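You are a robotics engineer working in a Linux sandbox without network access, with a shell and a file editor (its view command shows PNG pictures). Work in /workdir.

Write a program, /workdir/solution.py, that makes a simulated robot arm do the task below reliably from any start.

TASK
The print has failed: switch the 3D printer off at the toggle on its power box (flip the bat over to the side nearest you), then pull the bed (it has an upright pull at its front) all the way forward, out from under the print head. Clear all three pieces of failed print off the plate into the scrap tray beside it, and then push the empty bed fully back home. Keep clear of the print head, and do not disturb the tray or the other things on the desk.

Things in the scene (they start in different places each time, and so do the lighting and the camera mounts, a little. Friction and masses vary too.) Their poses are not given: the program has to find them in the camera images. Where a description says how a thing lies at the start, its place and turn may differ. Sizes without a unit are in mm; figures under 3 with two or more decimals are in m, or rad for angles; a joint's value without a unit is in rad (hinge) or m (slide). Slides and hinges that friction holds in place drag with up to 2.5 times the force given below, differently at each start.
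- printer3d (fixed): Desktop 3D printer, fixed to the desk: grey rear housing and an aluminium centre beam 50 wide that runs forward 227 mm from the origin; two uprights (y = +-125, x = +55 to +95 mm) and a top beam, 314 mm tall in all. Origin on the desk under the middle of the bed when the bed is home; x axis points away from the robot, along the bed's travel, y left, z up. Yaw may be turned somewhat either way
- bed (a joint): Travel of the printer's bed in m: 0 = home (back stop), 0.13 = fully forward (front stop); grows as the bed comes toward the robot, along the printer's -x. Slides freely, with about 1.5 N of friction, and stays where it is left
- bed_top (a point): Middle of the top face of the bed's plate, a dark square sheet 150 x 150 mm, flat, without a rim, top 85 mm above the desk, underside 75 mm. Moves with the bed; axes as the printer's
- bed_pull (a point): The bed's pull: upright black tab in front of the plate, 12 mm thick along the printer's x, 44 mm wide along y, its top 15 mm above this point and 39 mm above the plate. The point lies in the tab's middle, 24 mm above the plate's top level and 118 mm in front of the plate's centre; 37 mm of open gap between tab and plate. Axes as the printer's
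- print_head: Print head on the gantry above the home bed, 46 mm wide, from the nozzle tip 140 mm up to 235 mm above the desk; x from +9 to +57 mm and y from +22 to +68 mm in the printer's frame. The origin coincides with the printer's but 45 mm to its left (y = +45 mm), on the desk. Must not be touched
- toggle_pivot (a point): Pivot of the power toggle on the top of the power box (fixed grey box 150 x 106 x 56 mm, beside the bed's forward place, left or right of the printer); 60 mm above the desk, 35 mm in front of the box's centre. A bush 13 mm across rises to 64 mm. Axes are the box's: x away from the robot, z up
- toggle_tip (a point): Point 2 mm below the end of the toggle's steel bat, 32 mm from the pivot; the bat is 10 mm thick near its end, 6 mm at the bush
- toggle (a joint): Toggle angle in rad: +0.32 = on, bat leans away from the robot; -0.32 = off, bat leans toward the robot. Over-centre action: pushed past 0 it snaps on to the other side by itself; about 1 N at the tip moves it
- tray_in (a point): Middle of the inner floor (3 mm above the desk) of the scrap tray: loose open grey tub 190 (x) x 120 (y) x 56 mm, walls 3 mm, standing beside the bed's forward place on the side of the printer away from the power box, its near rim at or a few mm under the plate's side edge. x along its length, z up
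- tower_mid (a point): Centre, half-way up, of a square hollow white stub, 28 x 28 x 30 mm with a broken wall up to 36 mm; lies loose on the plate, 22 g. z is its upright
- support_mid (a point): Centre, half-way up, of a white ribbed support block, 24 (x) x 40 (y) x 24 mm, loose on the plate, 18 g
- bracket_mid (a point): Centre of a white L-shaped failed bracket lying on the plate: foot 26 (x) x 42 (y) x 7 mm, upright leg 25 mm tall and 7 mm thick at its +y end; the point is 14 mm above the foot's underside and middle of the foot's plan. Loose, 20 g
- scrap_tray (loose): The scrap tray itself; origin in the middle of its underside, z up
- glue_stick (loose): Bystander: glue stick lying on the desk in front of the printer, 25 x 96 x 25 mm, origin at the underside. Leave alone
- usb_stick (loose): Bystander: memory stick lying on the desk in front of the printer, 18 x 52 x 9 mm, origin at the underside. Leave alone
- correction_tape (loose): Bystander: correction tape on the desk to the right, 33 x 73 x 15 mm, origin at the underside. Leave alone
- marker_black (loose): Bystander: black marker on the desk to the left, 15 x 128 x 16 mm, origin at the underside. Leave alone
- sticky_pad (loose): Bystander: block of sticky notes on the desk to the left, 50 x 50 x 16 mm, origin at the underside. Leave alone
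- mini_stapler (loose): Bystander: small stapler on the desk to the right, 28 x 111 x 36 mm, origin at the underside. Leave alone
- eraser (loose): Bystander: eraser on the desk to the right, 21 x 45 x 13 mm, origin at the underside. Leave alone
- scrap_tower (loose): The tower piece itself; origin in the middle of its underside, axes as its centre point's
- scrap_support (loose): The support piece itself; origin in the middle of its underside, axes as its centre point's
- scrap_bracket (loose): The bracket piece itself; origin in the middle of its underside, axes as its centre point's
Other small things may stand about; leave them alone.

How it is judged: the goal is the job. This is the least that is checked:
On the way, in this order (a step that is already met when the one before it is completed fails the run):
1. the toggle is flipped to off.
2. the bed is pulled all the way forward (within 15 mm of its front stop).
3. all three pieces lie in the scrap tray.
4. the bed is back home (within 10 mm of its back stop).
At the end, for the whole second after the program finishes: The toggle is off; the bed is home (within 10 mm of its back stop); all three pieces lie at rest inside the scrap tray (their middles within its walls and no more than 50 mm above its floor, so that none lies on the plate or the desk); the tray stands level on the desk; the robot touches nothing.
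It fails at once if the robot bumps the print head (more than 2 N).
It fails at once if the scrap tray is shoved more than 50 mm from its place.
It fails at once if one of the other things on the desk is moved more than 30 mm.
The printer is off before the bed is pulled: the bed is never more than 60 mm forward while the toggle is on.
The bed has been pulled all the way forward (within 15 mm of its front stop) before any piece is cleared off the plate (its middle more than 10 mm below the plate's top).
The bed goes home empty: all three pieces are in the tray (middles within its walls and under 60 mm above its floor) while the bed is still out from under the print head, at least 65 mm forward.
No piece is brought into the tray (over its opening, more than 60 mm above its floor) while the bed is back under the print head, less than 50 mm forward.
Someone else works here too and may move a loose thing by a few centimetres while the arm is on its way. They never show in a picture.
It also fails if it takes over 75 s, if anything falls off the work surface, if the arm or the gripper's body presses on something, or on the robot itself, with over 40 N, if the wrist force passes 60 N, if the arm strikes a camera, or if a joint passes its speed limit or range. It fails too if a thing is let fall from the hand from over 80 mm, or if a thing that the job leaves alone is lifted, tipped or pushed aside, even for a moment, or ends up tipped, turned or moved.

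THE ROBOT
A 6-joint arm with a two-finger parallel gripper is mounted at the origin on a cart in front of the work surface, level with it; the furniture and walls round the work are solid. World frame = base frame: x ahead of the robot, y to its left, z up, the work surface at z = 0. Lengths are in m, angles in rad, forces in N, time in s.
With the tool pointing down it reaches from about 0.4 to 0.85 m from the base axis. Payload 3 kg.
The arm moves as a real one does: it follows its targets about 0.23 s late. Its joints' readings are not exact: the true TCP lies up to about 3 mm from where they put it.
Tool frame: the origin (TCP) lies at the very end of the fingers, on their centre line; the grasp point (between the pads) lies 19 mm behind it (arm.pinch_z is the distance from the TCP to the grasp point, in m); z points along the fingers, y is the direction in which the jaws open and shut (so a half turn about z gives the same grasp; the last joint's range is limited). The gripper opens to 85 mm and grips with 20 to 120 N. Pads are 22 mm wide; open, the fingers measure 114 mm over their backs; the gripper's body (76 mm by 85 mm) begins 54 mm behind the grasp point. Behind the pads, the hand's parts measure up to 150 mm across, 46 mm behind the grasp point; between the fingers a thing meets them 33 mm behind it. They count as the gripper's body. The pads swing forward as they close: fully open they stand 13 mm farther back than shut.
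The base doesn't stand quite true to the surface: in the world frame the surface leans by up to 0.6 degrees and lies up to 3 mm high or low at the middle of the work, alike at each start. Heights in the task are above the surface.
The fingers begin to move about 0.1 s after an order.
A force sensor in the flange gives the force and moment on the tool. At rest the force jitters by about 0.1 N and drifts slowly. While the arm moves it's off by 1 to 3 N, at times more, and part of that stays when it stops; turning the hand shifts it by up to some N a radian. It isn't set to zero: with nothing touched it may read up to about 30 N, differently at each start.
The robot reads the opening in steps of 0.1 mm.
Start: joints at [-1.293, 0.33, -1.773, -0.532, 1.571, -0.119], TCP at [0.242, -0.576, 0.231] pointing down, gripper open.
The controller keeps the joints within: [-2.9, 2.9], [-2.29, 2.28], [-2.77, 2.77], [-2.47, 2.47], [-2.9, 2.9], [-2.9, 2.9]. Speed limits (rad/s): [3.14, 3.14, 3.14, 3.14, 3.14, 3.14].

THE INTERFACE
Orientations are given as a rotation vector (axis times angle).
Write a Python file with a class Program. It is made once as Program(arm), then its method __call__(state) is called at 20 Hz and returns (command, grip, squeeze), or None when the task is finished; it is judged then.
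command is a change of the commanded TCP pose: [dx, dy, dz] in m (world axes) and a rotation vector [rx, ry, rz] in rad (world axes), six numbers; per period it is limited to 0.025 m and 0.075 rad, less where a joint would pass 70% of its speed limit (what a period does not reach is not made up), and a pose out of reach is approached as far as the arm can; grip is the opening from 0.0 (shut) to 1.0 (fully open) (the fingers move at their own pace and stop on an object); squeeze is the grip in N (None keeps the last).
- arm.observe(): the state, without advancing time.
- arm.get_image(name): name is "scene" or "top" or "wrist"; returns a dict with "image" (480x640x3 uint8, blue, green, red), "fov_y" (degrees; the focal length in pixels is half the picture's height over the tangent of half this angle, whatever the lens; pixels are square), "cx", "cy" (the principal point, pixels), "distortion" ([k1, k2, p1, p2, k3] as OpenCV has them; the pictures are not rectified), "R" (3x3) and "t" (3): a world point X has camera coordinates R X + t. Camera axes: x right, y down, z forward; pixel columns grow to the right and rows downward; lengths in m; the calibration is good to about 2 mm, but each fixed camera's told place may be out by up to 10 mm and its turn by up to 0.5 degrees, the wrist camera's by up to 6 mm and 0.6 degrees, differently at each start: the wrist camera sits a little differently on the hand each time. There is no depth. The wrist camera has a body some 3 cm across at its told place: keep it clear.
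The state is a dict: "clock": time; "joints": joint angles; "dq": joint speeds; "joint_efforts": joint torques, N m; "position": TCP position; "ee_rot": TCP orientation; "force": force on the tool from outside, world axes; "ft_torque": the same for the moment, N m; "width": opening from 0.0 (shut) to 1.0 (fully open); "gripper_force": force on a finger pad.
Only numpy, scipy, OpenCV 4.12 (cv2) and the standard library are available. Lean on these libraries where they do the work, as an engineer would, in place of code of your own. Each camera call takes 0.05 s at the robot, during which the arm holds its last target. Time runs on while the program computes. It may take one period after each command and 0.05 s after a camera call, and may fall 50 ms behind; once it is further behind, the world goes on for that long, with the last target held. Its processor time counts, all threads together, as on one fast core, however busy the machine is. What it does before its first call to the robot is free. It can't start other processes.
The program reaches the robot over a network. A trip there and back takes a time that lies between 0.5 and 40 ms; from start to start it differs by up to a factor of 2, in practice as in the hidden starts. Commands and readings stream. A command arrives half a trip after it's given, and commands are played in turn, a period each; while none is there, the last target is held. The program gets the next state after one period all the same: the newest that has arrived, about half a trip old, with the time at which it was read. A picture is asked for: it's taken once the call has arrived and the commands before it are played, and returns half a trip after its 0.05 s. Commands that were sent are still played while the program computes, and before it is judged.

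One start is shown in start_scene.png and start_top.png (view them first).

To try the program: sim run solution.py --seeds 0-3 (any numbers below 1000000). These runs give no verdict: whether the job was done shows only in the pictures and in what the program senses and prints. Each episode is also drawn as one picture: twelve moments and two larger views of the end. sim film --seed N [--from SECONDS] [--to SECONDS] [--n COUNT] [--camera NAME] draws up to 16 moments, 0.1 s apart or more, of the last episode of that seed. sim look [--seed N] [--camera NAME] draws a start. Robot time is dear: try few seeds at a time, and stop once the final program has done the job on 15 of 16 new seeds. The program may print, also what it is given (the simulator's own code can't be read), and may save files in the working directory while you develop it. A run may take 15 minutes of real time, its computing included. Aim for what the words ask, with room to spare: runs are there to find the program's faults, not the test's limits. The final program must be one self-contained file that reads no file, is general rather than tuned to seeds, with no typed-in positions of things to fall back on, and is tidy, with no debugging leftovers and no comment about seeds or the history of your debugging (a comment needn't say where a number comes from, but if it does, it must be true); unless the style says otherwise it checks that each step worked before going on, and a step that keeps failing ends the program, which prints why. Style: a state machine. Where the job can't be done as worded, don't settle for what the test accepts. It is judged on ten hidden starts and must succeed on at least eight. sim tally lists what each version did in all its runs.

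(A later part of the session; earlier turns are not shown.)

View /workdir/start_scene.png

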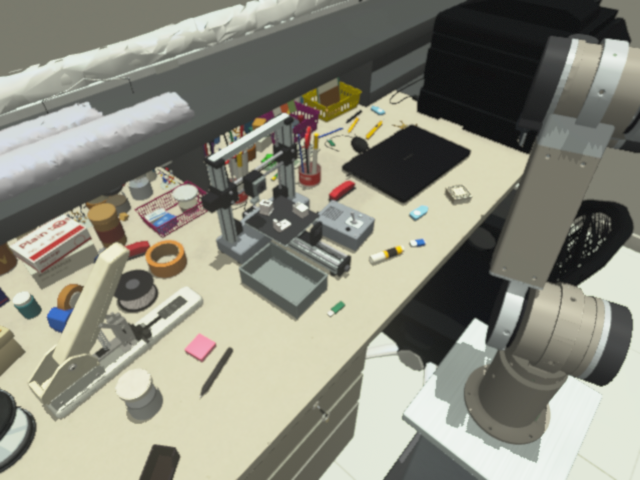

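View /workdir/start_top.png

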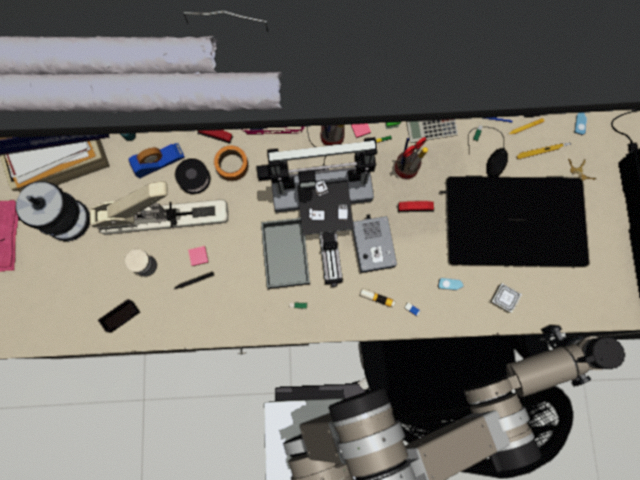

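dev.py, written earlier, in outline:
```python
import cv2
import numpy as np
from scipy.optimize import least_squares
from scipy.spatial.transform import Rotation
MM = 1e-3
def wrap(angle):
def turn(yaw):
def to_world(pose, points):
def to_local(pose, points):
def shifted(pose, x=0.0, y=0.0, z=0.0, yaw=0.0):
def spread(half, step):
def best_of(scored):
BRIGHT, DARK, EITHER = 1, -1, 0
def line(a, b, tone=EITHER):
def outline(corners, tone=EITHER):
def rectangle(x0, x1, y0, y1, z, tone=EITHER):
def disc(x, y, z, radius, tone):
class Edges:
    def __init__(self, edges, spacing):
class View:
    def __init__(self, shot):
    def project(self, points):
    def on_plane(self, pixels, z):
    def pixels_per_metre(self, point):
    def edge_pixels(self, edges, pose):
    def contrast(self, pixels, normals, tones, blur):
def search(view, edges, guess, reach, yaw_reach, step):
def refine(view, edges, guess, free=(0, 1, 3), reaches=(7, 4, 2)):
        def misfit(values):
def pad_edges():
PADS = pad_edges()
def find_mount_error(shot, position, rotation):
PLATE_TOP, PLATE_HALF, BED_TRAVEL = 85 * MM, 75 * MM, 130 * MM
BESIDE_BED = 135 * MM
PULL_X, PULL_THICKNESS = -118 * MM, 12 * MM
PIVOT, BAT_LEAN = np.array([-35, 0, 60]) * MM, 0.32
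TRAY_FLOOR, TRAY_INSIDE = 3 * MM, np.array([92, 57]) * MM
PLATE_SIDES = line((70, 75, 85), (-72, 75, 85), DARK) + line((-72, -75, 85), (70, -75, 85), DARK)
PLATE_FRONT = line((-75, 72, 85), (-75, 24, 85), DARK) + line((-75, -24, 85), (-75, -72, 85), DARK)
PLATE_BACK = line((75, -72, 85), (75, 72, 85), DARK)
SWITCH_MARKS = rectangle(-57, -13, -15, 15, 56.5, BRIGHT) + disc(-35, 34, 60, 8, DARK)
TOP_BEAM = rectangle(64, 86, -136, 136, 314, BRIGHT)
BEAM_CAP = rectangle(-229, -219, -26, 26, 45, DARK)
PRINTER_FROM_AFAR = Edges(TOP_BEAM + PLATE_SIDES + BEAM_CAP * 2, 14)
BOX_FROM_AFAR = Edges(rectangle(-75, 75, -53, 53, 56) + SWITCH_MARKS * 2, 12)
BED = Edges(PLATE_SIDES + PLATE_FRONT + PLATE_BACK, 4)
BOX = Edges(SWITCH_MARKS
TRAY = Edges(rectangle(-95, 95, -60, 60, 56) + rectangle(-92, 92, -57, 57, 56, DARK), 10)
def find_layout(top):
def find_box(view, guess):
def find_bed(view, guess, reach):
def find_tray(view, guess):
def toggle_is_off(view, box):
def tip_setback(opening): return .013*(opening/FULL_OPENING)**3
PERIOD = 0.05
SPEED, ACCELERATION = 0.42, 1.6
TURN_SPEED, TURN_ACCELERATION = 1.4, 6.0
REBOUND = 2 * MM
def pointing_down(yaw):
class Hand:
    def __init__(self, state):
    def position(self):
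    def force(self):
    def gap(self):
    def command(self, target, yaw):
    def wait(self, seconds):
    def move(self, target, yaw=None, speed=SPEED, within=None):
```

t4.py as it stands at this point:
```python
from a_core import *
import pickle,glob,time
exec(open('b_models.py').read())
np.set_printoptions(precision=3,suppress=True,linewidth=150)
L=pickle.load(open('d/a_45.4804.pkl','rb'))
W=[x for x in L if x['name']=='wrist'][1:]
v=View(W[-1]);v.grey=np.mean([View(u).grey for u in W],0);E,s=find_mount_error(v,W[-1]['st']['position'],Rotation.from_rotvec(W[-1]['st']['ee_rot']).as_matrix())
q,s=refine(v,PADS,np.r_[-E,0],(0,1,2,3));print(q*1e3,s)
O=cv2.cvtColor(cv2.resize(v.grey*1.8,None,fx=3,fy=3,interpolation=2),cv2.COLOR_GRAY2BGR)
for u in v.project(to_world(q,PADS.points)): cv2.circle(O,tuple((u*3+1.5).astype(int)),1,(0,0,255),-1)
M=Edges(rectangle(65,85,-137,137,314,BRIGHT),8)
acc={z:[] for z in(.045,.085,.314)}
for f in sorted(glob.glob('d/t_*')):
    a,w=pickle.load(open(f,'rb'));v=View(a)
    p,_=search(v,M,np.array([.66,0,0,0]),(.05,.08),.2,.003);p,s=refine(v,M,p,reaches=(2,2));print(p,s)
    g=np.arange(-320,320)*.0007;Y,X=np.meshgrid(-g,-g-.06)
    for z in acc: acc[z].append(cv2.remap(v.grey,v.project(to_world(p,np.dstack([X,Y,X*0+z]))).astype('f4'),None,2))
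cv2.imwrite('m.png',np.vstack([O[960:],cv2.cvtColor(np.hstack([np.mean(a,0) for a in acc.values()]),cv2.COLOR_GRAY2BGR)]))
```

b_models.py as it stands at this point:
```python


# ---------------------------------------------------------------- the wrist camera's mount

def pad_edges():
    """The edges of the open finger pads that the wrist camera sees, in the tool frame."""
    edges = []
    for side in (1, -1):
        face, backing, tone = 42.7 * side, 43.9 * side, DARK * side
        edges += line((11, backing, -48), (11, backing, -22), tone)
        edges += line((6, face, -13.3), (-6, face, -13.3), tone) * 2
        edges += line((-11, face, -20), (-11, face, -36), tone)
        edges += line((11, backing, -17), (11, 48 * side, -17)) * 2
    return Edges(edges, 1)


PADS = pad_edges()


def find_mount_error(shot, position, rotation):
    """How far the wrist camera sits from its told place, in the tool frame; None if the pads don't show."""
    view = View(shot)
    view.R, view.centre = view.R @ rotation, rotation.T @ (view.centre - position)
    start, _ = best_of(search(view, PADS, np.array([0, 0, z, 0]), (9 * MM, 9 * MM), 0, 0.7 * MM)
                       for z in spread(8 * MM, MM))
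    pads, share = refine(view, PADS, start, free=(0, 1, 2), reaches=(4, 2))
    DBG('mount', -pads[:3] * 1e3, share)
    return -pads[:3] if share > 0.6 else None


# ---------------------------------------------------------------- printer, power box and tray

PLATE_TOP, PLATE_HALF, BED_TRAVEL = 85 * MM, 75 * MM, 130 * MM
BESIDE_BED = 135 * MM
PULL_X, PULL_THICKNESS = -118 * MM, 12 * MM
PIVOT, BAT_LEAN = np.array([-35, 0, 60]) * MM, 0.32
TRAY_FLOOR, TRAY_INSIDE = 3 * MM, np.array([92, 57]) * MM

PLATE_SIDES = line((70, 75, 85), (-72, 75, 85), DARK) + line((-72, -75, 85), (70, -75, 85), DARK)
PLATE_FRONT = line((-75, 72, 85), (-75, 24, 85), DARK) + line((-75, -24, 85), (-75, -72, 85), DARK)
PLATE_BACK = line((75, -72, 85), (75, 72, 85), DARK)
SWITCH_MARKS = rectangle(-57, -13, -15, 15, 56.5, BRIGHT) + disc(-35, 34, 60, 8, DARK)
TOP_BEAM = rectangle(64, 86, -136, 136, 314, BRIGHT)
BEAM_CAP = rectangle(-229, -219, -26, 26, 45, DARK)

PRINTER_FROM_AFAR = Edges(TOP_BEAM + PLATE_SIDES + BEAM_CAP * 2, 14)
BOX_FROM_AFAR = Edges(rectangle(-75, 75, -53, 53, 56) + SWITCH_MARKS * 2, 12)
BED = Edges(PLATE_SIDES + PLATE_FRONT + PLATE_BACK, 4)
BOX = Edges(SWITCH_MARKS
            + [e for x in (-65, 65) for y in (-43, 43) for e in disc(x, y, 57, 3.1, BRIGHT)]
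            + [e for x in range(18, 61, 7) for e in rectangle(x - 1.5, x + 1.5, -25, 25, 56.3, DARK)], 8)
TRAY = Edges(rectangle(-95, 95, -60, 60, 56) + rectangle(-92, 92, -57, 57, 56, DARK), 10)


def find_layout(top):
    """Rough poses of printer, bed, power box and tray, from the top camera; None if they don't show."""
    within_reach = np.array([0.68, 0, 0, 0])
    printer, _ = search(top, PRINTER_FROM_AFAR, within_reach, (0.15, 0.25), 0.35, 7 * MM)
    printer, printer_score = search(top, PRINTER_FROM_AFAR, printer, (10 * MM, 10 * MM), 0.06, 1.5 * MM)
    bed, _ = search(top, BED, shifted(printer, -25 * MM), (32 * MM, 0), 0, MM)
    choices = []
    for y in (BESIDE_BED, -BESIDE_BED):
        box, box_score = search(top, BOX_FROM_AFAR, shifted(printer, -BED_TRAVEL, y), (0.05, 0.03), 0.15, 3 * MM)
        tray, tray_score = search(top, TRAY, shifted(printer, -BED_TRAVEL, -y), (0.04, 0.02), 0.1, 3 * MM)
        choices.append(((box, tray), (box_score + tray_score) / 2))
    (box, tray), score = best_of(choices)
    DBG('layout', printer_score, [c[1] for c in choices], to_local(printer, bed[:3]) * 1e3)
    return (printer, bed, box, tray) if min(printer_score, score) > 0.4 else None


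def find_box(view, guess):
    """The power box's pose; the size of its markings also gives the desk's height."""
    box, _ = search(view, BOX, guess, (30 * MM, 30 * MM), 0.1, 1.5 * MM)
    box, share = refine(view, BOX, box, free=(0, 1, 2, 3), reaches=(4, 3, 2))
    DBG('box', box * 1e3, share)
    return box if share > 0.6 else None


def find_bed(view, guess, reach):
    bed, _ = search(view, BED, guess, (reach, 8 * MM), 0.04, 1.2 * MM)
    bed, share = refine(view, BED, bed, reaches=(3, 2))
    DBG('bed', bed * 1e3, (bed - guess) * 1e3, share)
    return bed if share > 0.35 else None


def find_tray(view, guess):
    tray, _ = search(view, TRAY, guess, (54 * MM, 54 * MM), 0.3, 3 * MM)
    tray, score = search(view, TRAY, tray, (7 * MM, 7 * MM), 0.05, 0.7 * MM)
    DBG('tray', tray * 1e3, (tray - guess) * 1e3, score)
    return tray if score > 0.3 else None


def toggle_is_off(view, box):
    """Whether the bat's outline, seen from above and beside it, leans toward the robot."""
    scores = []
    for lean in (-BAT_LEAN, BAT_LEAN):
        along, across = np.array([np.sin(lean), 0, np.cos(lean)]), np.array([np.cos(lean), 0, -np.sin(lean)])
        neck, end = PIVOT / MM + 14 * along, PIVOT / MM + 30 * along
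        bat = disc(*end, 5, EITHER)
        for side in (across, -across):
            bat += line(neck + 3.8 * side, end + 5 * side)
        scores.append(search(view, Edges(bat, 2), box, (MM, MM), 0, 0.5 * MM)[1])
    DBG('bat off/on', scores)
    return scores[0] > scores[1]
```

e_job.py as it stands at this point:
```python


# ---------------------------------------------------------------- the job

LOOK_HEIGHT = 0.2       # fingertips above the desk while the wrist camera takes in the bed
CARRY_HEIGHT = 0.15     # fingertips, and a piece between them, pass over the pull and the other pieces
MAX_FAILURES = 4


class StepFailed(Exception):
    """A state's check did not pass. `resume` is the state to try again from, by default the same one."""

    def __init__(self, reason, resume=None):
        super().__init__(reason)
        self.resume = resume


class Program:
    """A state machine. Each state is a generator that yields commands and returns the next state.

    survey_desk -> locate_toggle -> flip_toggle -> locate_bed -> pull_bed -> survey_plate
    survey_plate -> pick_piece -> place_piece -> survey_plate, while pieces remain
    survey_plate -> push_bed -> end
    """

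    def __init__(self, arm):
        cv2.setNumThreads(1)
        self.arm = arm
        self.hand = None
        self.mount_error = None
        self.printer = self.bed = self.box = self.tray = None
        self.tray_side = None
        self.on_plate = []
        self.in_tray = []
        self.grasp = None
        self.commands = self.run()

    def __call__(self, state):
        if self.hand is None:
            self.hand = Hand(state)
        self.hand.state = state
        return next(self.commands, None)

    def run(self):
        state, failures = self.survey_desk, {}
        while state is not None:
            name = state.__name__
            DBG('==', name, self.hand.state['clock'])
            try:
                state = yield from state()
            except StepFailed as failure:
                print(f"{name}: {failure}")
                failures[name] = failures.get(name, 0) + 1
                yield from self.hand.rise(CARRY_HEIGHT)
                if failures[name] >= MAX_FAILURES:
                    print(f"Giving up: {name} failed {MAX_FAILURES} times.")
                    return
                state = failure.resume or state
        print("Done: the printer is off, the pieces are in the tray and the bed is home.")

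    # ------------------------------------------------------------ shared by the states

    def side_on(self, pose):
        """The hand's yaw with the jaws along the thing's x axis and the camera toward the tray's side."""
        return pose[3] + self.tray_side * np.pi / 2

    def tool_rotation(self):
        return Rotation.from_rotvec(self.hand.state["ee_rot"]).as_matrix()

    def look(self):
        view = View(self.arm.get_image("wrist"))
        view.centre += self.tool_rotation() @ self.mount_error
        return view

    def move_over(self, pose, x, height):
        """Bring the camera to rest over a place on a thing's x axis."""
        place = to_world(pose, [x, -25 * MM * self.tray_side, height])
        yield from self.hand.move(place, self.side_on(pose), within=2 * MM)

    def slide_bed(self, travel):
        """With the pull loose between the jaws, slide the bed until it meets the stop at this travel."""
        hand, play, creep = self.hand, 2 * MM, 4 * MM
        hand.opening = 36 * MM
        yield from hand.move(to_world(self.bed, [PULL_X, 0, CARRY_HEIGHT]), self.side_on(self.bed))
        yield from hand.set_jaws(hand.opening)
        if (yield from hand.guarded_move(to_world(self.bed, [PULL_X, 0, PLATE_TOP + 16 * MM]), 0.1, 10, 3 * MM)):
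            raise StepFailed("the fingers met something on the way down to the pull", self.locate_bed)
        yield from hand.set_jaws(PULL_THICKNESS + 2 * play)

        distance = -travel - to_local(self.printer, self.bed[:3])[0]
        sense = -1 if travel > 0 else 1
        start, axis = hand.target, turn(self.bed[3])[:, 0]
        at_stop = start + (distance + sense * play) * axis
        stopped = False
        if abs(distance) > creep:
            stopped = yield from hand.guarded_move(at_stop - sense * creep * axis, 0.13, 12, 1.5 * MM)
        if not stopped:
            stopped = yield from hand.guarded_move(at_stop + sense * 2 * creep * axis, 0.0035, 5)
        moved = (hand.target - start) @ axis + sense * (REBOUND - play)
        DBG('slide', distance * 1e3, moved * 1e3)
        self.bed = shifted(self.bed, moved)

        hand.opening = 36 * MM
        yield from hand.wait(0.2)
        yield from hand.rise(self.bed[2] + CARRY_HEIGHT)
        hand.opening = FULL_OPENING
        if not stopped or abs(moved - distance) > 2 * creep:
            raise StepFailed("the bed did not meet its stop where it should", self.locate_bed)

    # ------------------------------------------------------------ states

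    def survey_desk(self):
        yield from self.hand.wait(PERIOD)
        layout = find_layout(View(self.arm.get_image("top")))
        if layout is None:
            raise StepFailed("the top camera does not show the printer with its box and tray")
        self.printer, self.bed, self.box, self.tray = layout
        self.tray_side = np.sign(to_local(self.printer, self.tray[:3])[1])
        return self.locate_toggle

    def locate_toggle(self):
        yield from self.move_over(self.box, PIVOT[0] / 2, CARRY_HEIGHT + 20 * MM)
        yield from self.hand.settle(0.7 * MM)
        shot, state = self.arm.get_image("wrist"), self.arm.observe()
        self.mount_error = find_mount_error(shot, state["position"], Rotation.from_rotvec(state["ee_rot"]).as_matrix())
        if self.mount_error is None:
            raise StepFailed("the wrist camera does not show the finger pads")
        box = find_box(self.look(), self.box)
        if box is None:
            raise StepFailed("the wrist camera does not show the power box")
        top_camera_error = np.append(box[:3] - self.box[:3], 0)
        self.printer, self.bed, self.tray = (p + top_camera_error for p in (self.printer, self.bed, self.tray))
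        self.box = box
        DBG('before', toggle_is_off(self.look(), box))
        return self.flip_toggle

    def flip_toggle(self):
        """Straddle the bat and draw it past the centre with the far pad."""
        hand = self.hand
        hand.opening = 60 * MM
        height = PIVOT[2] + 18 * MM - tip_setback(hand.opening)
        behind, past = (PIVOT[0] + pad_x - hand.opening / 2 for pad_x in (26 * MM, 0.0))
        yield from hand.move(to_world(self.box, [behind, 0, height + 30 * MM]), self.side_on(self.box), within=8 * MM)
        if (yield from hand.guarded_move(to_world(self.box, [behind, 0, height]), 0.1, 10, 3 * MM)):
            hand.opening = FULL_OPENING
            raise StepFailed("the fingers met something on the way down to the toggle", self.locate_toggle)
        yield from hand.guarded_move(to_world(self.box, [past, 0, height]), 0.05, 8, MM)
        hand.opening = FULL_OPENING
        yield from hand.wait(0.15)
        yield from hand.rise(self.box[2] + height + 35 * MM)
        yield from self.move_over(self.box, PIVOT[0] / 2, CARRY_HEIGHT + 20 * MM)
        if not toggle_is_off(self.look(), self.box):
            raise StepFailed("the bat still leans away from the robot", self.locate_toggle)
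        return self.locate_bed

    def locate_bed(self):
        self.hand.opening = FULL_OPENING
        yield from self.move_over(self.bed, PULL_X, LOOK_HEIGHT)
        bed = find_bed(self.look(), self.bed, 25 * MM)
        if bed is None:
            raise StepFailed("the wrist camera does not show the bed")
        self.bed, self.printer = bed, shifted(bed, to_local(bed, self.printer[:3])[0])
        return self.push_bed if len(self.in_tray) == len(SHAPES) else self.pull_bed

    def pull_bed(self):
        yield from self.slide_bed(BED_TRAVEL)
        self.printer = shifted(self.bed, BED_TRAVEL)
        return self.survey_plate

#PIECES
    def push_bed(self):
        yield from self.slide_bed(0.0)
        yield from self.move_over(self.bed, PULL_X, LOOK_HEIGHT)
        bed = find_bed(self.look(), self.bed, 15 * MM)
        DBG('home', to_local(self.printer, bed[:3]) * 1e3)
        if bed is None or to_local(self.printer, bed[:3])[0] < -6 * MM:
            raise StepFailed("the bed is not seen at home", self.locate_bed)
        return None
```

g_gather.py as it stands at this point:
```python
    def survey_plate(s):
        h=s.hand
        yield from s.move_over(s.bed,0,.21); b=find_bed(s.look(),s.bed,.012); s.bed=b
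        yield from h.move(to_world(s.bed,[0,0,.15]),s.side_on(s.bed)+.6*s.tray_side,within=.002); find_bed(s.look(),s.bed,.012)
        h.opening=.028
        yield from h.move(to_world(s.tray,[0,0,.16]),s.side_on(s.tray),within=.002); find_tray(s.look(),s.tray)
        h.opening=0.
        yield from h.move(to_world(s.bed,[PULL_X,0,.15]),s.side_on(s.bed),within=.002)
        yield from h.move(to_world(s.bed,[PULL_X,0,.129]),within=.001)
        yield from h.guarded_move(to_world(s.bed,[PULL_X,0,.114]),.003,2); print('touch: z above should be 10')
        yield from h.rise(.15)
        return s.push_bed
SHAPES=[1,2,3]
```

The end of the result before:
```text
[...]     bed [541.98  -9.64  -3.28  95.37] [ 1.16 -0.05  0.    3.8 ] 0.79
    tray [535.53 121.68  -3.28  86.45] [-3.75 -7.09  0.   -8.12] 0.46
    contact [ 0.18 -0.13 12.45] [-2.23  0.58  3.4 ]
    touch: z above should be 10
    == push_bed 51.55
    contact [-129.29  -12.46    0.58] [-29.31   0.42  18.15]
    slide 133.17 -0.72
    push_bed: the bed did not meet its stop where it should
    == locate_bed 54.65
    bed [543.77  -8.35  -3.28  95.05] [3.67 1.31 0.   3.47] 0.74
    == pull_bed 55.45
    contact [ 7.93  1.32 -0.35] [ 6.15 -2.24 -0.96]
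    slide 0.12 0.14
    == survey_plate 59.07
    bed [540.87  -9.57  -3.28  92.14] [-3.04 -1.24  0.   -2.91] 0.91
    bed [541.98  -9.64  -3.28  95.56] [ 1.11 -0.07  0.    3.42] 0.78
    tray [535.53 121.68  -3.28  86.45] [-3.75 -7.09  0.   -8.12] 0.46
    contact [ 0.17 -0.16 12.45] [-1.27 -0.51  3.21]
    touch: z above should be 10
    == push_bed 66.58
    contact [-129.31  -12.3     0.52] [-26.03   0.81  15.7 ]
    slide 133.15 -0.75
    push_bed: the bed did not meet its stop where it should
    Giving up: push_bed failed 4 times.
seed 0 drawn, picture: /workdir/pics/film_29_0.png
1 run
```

```bash
cd /workdir; cat > t6.py <<'E'
from dev import *
L,F=load('575202')
print([x['who'] for x in L])
F[:,1:4]*=1e3;F[:,7]*=85
for a,b in((10.2,14),(22.8,24.2)): print(F[(F[:,0]>a)&(F[:,0]<b)][::2].round(1))
o=[]
for i in (4,5,6,7,8,9):
    x=L[i];v=vw(x);O=cv2.resize(cv2.undistort(x['image'],v.K,x['distortion']),None,fx=1.5,fy=1.5,interpolation=2)
    e,q=(TRAY,find_tray(v,x['tray'])) if i==8 else (BED,find_bed(v,x['bed'],.02))
    if i>4:
      for u in v.project(to_world(q,e.points))[::2]: cv2.circle(O,tuple((u*1.5+.25).round().astype(int)),1,(0,0,255),-1)
    if i==6: print(refine(v,BED,q,(0,1,2,3),(3,2)))
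    o.append(O)
cv2.imwrite('m.png',np.vstack([np.hstack(o[k:k+2]) for k in (0,2,4)]))
E
python3 t6.py
```

View /workdir/m.png

```text
['survey_desk', 'locate_toggle', 'locate_toggle', 'locate_toggle', 'flip_toggle', 'locate_bed', 'survey_plate', 'survey_plate', 'survey_plate', 'locate_bed', 'survey_plate', 'survey_plate', 'survey_plate', 'locate_bed', 'survey_plate', 'survey_plate', 'survey_plate', 'locate_bed', 'survey_plate', 'survey_plate', 'survey_plate']
[[ 10.2 549.8  -8.3 109.7   0.3  -1.7 -12.8  36. ]
 [ 10.3 549.6  -8.3 103.5   0.9  -1.8 -13.1  36. ]
 [ 10.4 549.5  -8.3 100.5   0.9  -1.9 -13.2  36. ]
 [ 10.5 549.5  -8.3  99.3   0.5  -1.7 -12.9  36. ]
 [ 10.6 549.5  -8.3  98.7   0.8  -2.1 -12.3  25.3]
 [ 10.7 549.6  -8.3  98.6   1.3  -1.9 -11.8  16. ]
 [ 10.8 549.6  -8.3  98.5   1.1  -1.8 -11.3  16. ]
 [ 10.9 549.6  -8.3  98.5   1.3  -1.9 -12.   16. ]
 [ 11.  546.8  -7.8  96.6   3.8  -2.8 -10.   16. ]
 [ 11.1 538.8  -6.7  94.5   3.4  -4.4 -13.   16. ]
 [ 11.2 528.7  -6.4  94.9   3.4  -3.3 -13.9  16. ]
 [ 11.3 517.1  -7.3  95.    2.8  -3.7 -14.5  16. ]
 [ 11.4 504.8  -8.4  95.    3.8  -2.1 -15.3  16. ]
 [ 11.5 492.2  -9.6  95.1   3.2  -0.7 -13.9  16. ]
 [ 11.6 479.5 -10.7  95.1   2.8  -1.1 -13.7  16. ]
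 [ 11.7 466.8 -12.   95.2   3.8  -0.8 -14.   16. ]
 [ 11.8 454.  -13.3  95.4   2.8  -0.2 -14.4  16. ]
 [ 11.9 441.9 -14.5  95.5   3.3  -0.4 -13.5  16. ]
 [ 12.  433.9 -15.8  95.9   2.1  -0.8 -14.7  16. ]
 [ 12.1 430.3 -17.3  96.8   2.2  -0.5 -14.2  16. ]
 [ 12.2 428.9 -18.4  97.4   2.2  -0.1 -13.8  16. ]
 [ 12.3 428.3 -19.1  97.8   2.1   0.5 -13.3  16. ]
 [ 12.4 428.  -19.5  98.    1.9   0.2 -13.9  16. ]
 [ 12.5 427.8 -19.7  98.1   2.6   0.4 -13.8  16. ]
 [ 12.6 427.5 -19.8  98.2   2.3   0.2 -13.7  16. ]
 [ 12.7 427.1 -19.9  98.2   2.3  -0.  -14.1  16. ]
 [ 12.8 426.8 -20.   98.3   3.   -0.1 -13.9  16. ]
 [ 12.9 426.5 -20.   98.3   2.6  -0.4 -14.1  16. ]
 [ 13.  426.1 -20.   98.3   2.9  -0.7 -14.   16. ]
 [ 13.1 425.8 -20.   98.3   2.7  -0.5 -13.8  16. ]
 [ 13.2 425.4 -20.1  98.3   2.8  -0.7 -14.3  16. ]
 [ 13.3 425.1 -20.1  98.3   1.9  -1.  -14.4  16. ]
 [ 13.4 424.8 -20.1  98.3   1.5  -0.5 -14.   16. ]
 [ 13.5 424.5 -20.2  98.3   7.3   0.5 -18.5  16. ]
 [ 13.6 424.4 -20.2  98.4  13.8   0.5 -23.8  16. ]
 [ 13.7 424.4 -20.2  98.4   1.5  -1.8 -12.5  19.6]
 [ 13.8 424.4 -20.2  98.4   0.6  -1.8 -13.1  34.3]
 [ 13.9 424.4 -20.2  98.5  -0.4  -1.7 -14.   36. ]]
[[ 22.8 427.7 -21.6 141.2   0.8  -1.7 -12.1  36. ]
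 [ 22.9 427.9 -21.7 132.5   0.6  -1.5 -12.   36. ]
 [ 23.  428.  -21.7 123.2   0.3  -2.5 -12.4  36. ]
 [ 23.1 428.1 -21.7 113.9   1.   -1.6 -13.5  36. ]
 [ 23.2 427.9 -21.7 107.6   0.3  -2.1 -12.1  36. ]
 [ 23.3 426.6 -21.4 103.5   1.1  -1.7 -12.9  36. ]
 [ 23.4 425.4 -21.1 101.    0.5  -1.4 -12.7  36. ]
 [ 23.5 424.6 -20.9  99.8   1.1  -1.8 -12.4  36. ]
 [ 23.6 424.1 -20.8  99.1   0.6  -2.8 -12.7  36. ]
 [ 23.7 423.9 -20.8  98.7   0.8  -2.5 -12.9  25.3]
 [ 23.8 424.1 -20.7  98.9  30.   -2.4 -30.7  16.4]
 [ 23.9 424.2 -20.7  98.8  29.3  -1.8 -27.4  16.3]
 [ 24.  424.2 -20.7  98.8  28.7  -1.8 -25.8  16.3]
 [ 24.1 424.6 -20.8  98.3   2.5  -1.3 -10.9  16. ]]
bed [665.65   2.37  -3.28  89.96] [-0.86 -2.86  0.   -4.62] 1.0
bed [666.78   3.22  -3.28  95.52] [ 0.27 -2.    0.    0.94] 0.61
bed [540.82  -9.59  -3.28  92.59] [-3.13 -1.05  0.   -2.92] 0.93
(array([ 0.54091622, -0.00958393, -0.00429635,  0.09338067]), np.float64(0.9696969696969697))
bed [541.97  -9.65  -3.28  95.4 ] [ 1.15 -0.06  0.    2.81] 0.77
tray [535.53 121.68  -3.28  86.45] [-3.75 -7.09  0.   -8.12] 0.45
bed [543.82  -8.58  -3.28  93.07] [3.7  1.08 0.   0.48] 0.62
```

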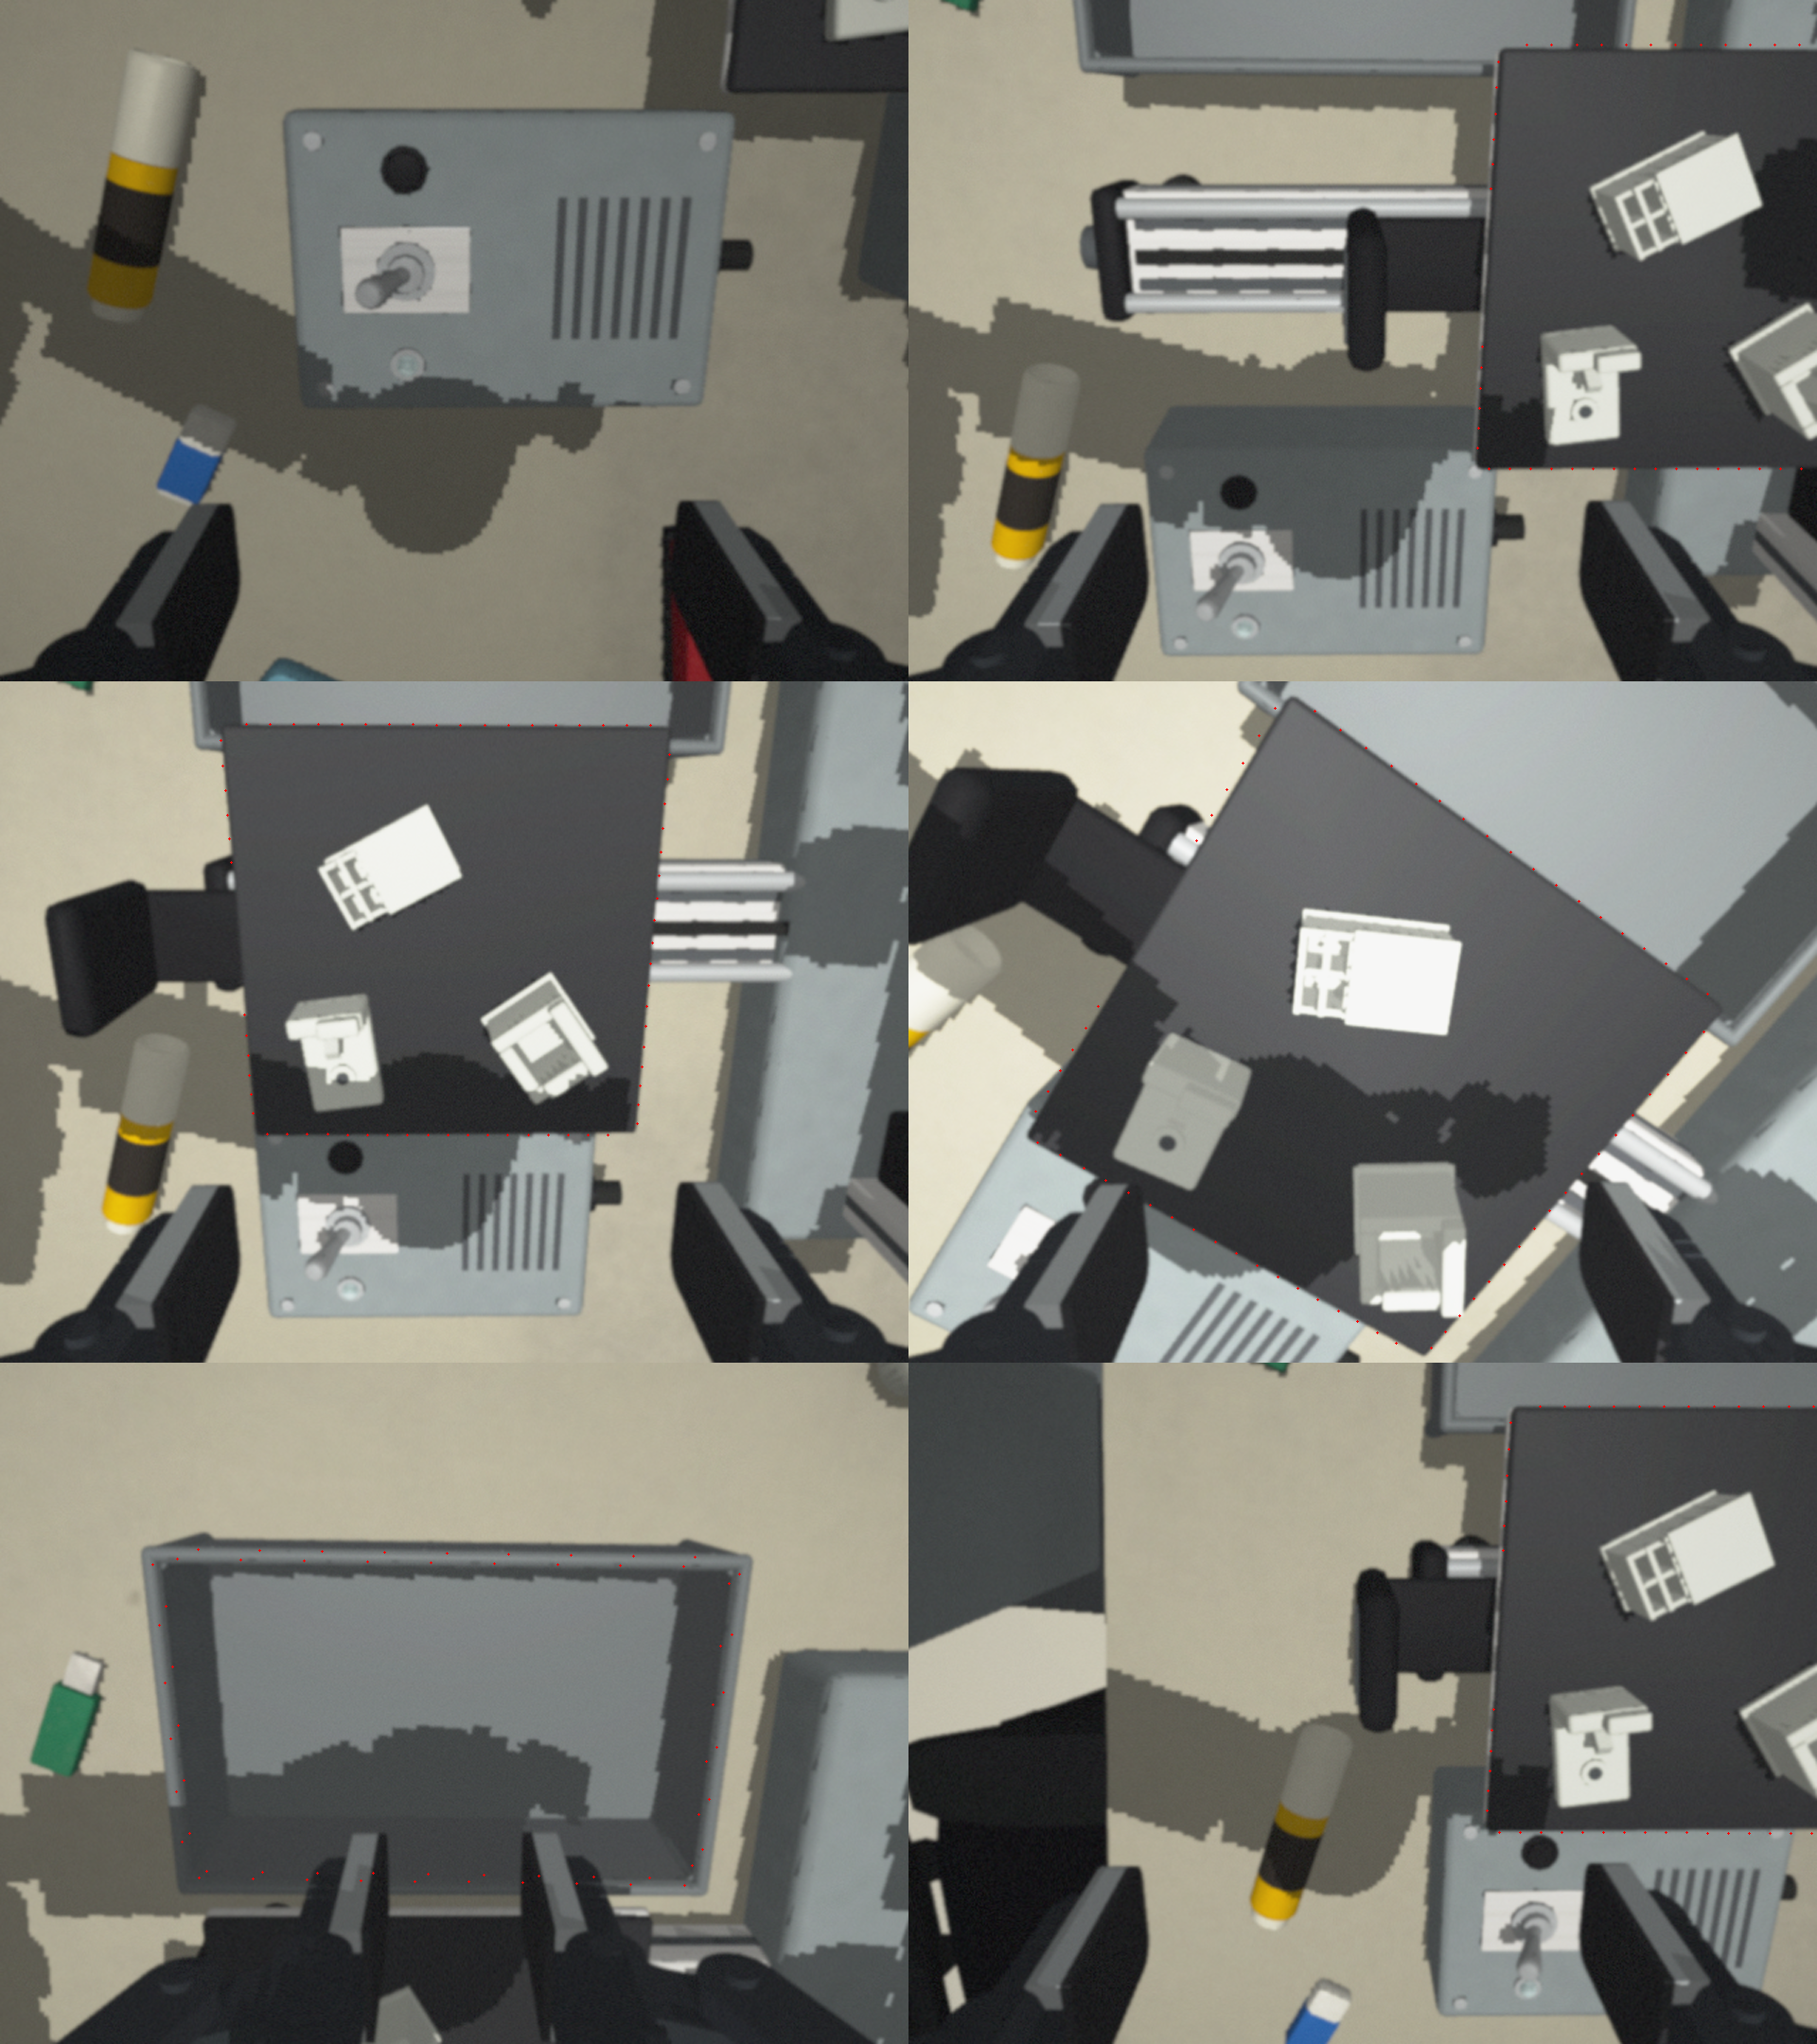

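```bash
cd /workdir; python3 - <<'E'
import re
s=open('b_models.py').read()
a=s.index('PLATE_SIDES =');b=s.index('SWITCH_MARKS =')
s=s[:a]+s[a:b].replace('75','74.3')+s[b:]
s=s.replace("rectangle(-95, 95, -60, 60, 56) + rectangle(-92, 92, -57, 57, 56, DARK)","rectangle(-97.5, 97.5, -62.5, 62.5, 56) + rectangle(-92.5, 92.5, -57.5, 57.5, 56, DARK)")
open('b_models.py','w').write(s)
s=open('e_job.py').read()
s=s.replace("self.hand, 2 * MM, 4 * MM","self.hand, 4 * MM, 5 * MM")
open('e_job.py','w').write(s)
s=open('g_gather.py').read()
s=s.replace("b=find_bed(s.look(),s.bed,.012); s.bed=b","v=s.look();b=find_bed(v,s.bed,.012);DBG('platez',refine(v,BED,b,(0,1,2,3),(3,2))[0]*1e3); yield from h.wait(.6); find_bed(s.look(),s.bed,.012)")
open('g_gather.py','w').write(s+"MAX_FAILURES=1\n")
E
cat a_core.py b_models.py c_pieces.py d_hand.py e_job.py f_dbg.py g_gather.py > dev.py; sim run dev.py --seeds 1,2,3,8
```

```bash
cd /workdir; cat > t7.py <<'E'
from dev import *
rows=[]
for k in '537472 562773 555787 567332'.split():
    L,F=load(k);rows.append(np.hstack([L[4]['image'][:,160:400]]+[L[i]['image'][:,40:600] for i in (7,8,9)]))
cv2.imwrite('m.png',np.vstack(rows))
E
python3 t7.py
```

View /workdir/m.png

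```text
seed 1: ran (31.52 s, 0.53 s of it while the program computed)
  peaks (forces smoothed over 0.04 s; joint_speed as a share of its limit): {'wrist_N': 20.8, 'joint_speed': 0.53}
  printed:
    == survey_desk 0.0
    log 537472
    layout 0.81 [0.66 0.4 ] [-17.  -0.   0.]
    == locate_toggle 0.05
    mount [1.42 3.7  1.5 ] 0.93
    box [552.32  98.57  -2.11 102.08] 0.99
    bat off/on [0.08 0.35]
    before 0.0
    == flip_toggle 3.66
    bat off/on [0.49 0.11]
    == locate_bed 7.87
    bed [676.99 -18.19  -2.11 108.1 ] [-0.3   3.96  0.   13.41] 0.89
    == pull_bed 8.98
    contact [10.36  0.89  0.61] [ 6.65  0.35 -5.54]
    slide -113.13 -112.73
    == survey_plate 14.6
    bed [564.55 -30.55  -2.11 109.7 ] [-0.37 -0.2   0.    1.61] 0.87
    platez [564.55 -30.56  -2.   109.38]
    bed [564.55 -30.52  -2.11 109.89] [-0.37 -0.17  0.    1.79] 0.86
    bed [564.6  -31.09  -2.11 108.05] [-0.33 -0.74  0.   -0.04] 0.85
    tray [ 574.1  -163.04   -2.11  112.87] [ -3.18   1.2    0.   -15.91] 0.55
    contact [ 0.17 -0.24 11.07] [-2.27  1.62  5.08]
    touch: z above should be 10
    == push_bed 23.4
    contact [-9.67 -1.29  0.53] [-8.55  0.14  6.82]
    slide 130.0 130.25
    bed [692.7  -16.64  -2.11 107.25] [-1.71 -0.34  0.   -0.85] 0.91
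    home [-1.49 -0.16  0.  ]
    Done: the printer is off, the pieces are in the tray and the bed is home.
seed 2: ran (31.5 s, 0.57 s of it while the program computed)
  peaks (forces smoothed over 0.04 s; joint_speed as a share of its limit): {'wrist_N': 19.68, 'joint_speed': 0.53}
  printed:
    == survey_desk 0.0
    log 562773
    layout 0.77 [0.63 0.39] [-16.  -0.   0.]
    == locate_toggle 0.04
    mount [ 3.46 -0.95 -0.36] 0.97
    box [ 568.9   142.37   -1.63 -147.89] 0.97
    bat off/on [0.09 0.72]
    before 0.0
    == flip_toggle 3.39
    bat off/on [0.66 0.1 ]
    == locate_bed 7.58
    bed [ 674.8    -1.58   -1.63 -103.82] [0.55 0.01 0.   2.23] 0.85
    == pull_bed 8.75
    contact [10.6  -1.33  0.64] [ 5.46 -1.38 -3.71]
    slide -114.55 -113.87
    == survey_plate 14.42
    bed [ 559.6    10.35   -1.63 -101.77] [-1.95  0.13  0.    2.04] 0.88
    platez [ 559.59   10.32   -1.23 -102.07]
    bed [ 559.62   10.42   -1.63 -102.94] [-1.93  0.2   0.    0.88] 0.9
    bed [ 560.19   10.46   -1.63 -102.88] [-1.37  0.24  0.    0.93] 0.83
    tray [ 548.23 -120.76   -1.63 -124.24] [  4.3   -0.3    0.   -18.19] 0.54
    contact [ 0.16 -0.23 10.93] [-1.89 -0.74  3.44]
    touch: z above should be 10
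    == push_bed 23.42
    contact [-9.86  0.82  0.52] [-7.08  1.12  5.78]
    slide 130.0 130.11
    bed [ 688.15   -2.77   -1.63 -102.63] [-2.81  0.49  0.    1.18] 0.79
    home [-2.73  0.2   0.  ]
    Done: the printer is off, the pieces are in the tray and the bed is home.
seed 3: ran (32.32 s, 0.54 s of it while the program computed)
  peaks (forces smoothed over 0.04 s; joint_speed as a share of its limit): {'wrist_N': 19.85, 'joint_speed': 0.56}
  printed:
    == survey_desk 0.0
    log 555787
    layout 0.81 [0.59 0.33] [-25.   0.   0.]
    == locate_toggle 0.04
    mount [-1.39 -0.48  2.86] 1.0
    box [511.21 179.34  -1.06 -14.61] 0.91
    bat off/on [0.1  0.24]
    before 0.0
    == flip_toggle 3.82
    bat off/on [0.22 0.07]
    == locate_bed 8.05
    bed [625.51  51.47  -1.06  18.1 ] [12.33  1.85  0.   -4.62] 0.99
    == pull_bed 9.22
    contact [10.49 -0.05  0.63] [ 7.05  0.22 -5.69]
    slide -117.37 -116.88
    == survey_plate 14.93
    bed [508.56  49.29  -1.06  20.17] [-0.09 -0.06  0.    2.06] 0.92
    platez [508.57  49.29  -1.08  20.09]
    bed [508.58  49.25  -1.06  18.82] [-0.08 -0.11  0.    0.71] 0.92
    bed [508.51  48.63  -1.06  17.54] [-0.15 -0.72  0.   -0.56] 0.88
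    tray [502.16 -82.93  -1.06  22.72] [5.95 2.14 0.   0.  ] 0.42
    contact [ 0.2   0.09 10.78] [-1.48  0.44  4.13]
    touch: z above should be 10
    == push_bed 24.15
    contact [-9.87 -0.44  0.53] [-6.21  0.67  6.02]
    slide 130.0 130.13
    bed [637.43  51.64  -1.06  18.45] [-1.33 -0.07  0.    0.35] 0.96
    home [-1.2  -0.04  0.  ]
    Done: the printer is off, the pieces are in the tray and the bed is home.
seed 8: ran (30.94 s, 0.56 s of it while the program computed)
  peaks (forces smoothed over 0.04 s; joint_speed as a share of its limit): {'wrist_N': 19.97, 'joint_speed': 0.53}
  printed:
    == survey_desk 0.0
    log 567332
    layout 0.78 [0.41 0.62] [-21.   0.   0.]
    == locate_toggle 0.04
    mount [0.41 1.98 1.58] 0.96
    box [ 571.48 -187.82   -3.21   52.1 ] 1.0
    bat off/on [0.35 0.6 ]
    before 0.0
    == flip_toggle 3.57
    bat off/on [0.54 0.19]
    == locate_bed 7.85
    bed [680.52 -47.84  -3.21  65.54] [17.73  1.81  0.    1.16] 0.88
    == pull_bed 8.97
    contact [11.89  0.6   0.62] [ 8.57  0.21 -6.3 ]
    slide -126.81 -124.91
    == survey_plate 14.43
    bed [555.53 -56.06  -3.21  65.31] [-0.34 -0.04  0.   -0.24] 0.98
    platez [555.46 -55.99  -2.41  65.63]
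    bed [555.54 -56.    -3.21  64.08] [-0.33  0.02  0.   -1.46] 0.97
    bed [555.71 -55.35  -3.21  65.42] [-0.17  0.67  0.   -0.12] 0.93
    tray [538.09  75.28  -3.21  48.47] [  7.73  -1.81   0.   -15.91] 0.53
    contact [ 0.14 -0.2  12.14] [-1.89 -0.43  2.33]
    touch: z above should be 10
    == push_bed 22.77
    contact [-9.83 -0.92  0.54] [-5.87 -0.06  5.57]
    slide 130.0 130.13
    bed [684.46 -47.59  -3.21  64.93] [-1.26 -0.09  0.   -0.61] 0.88
    home [-1.13 -0.01  0.  ]
    Done: the printer is off, the pieces are in the tray and the bed is home.
seed 1 drawn, picture: /workdir/pics/film_33_1.png
seed 2 drawn, picture: /workdir/pics/film_33_2.png
seed 3 drawn, picture: /workdir/pics/film_33_3.png
seed 8 drawn, picture: /workdir/pics/film_33_8.png
4 run
```

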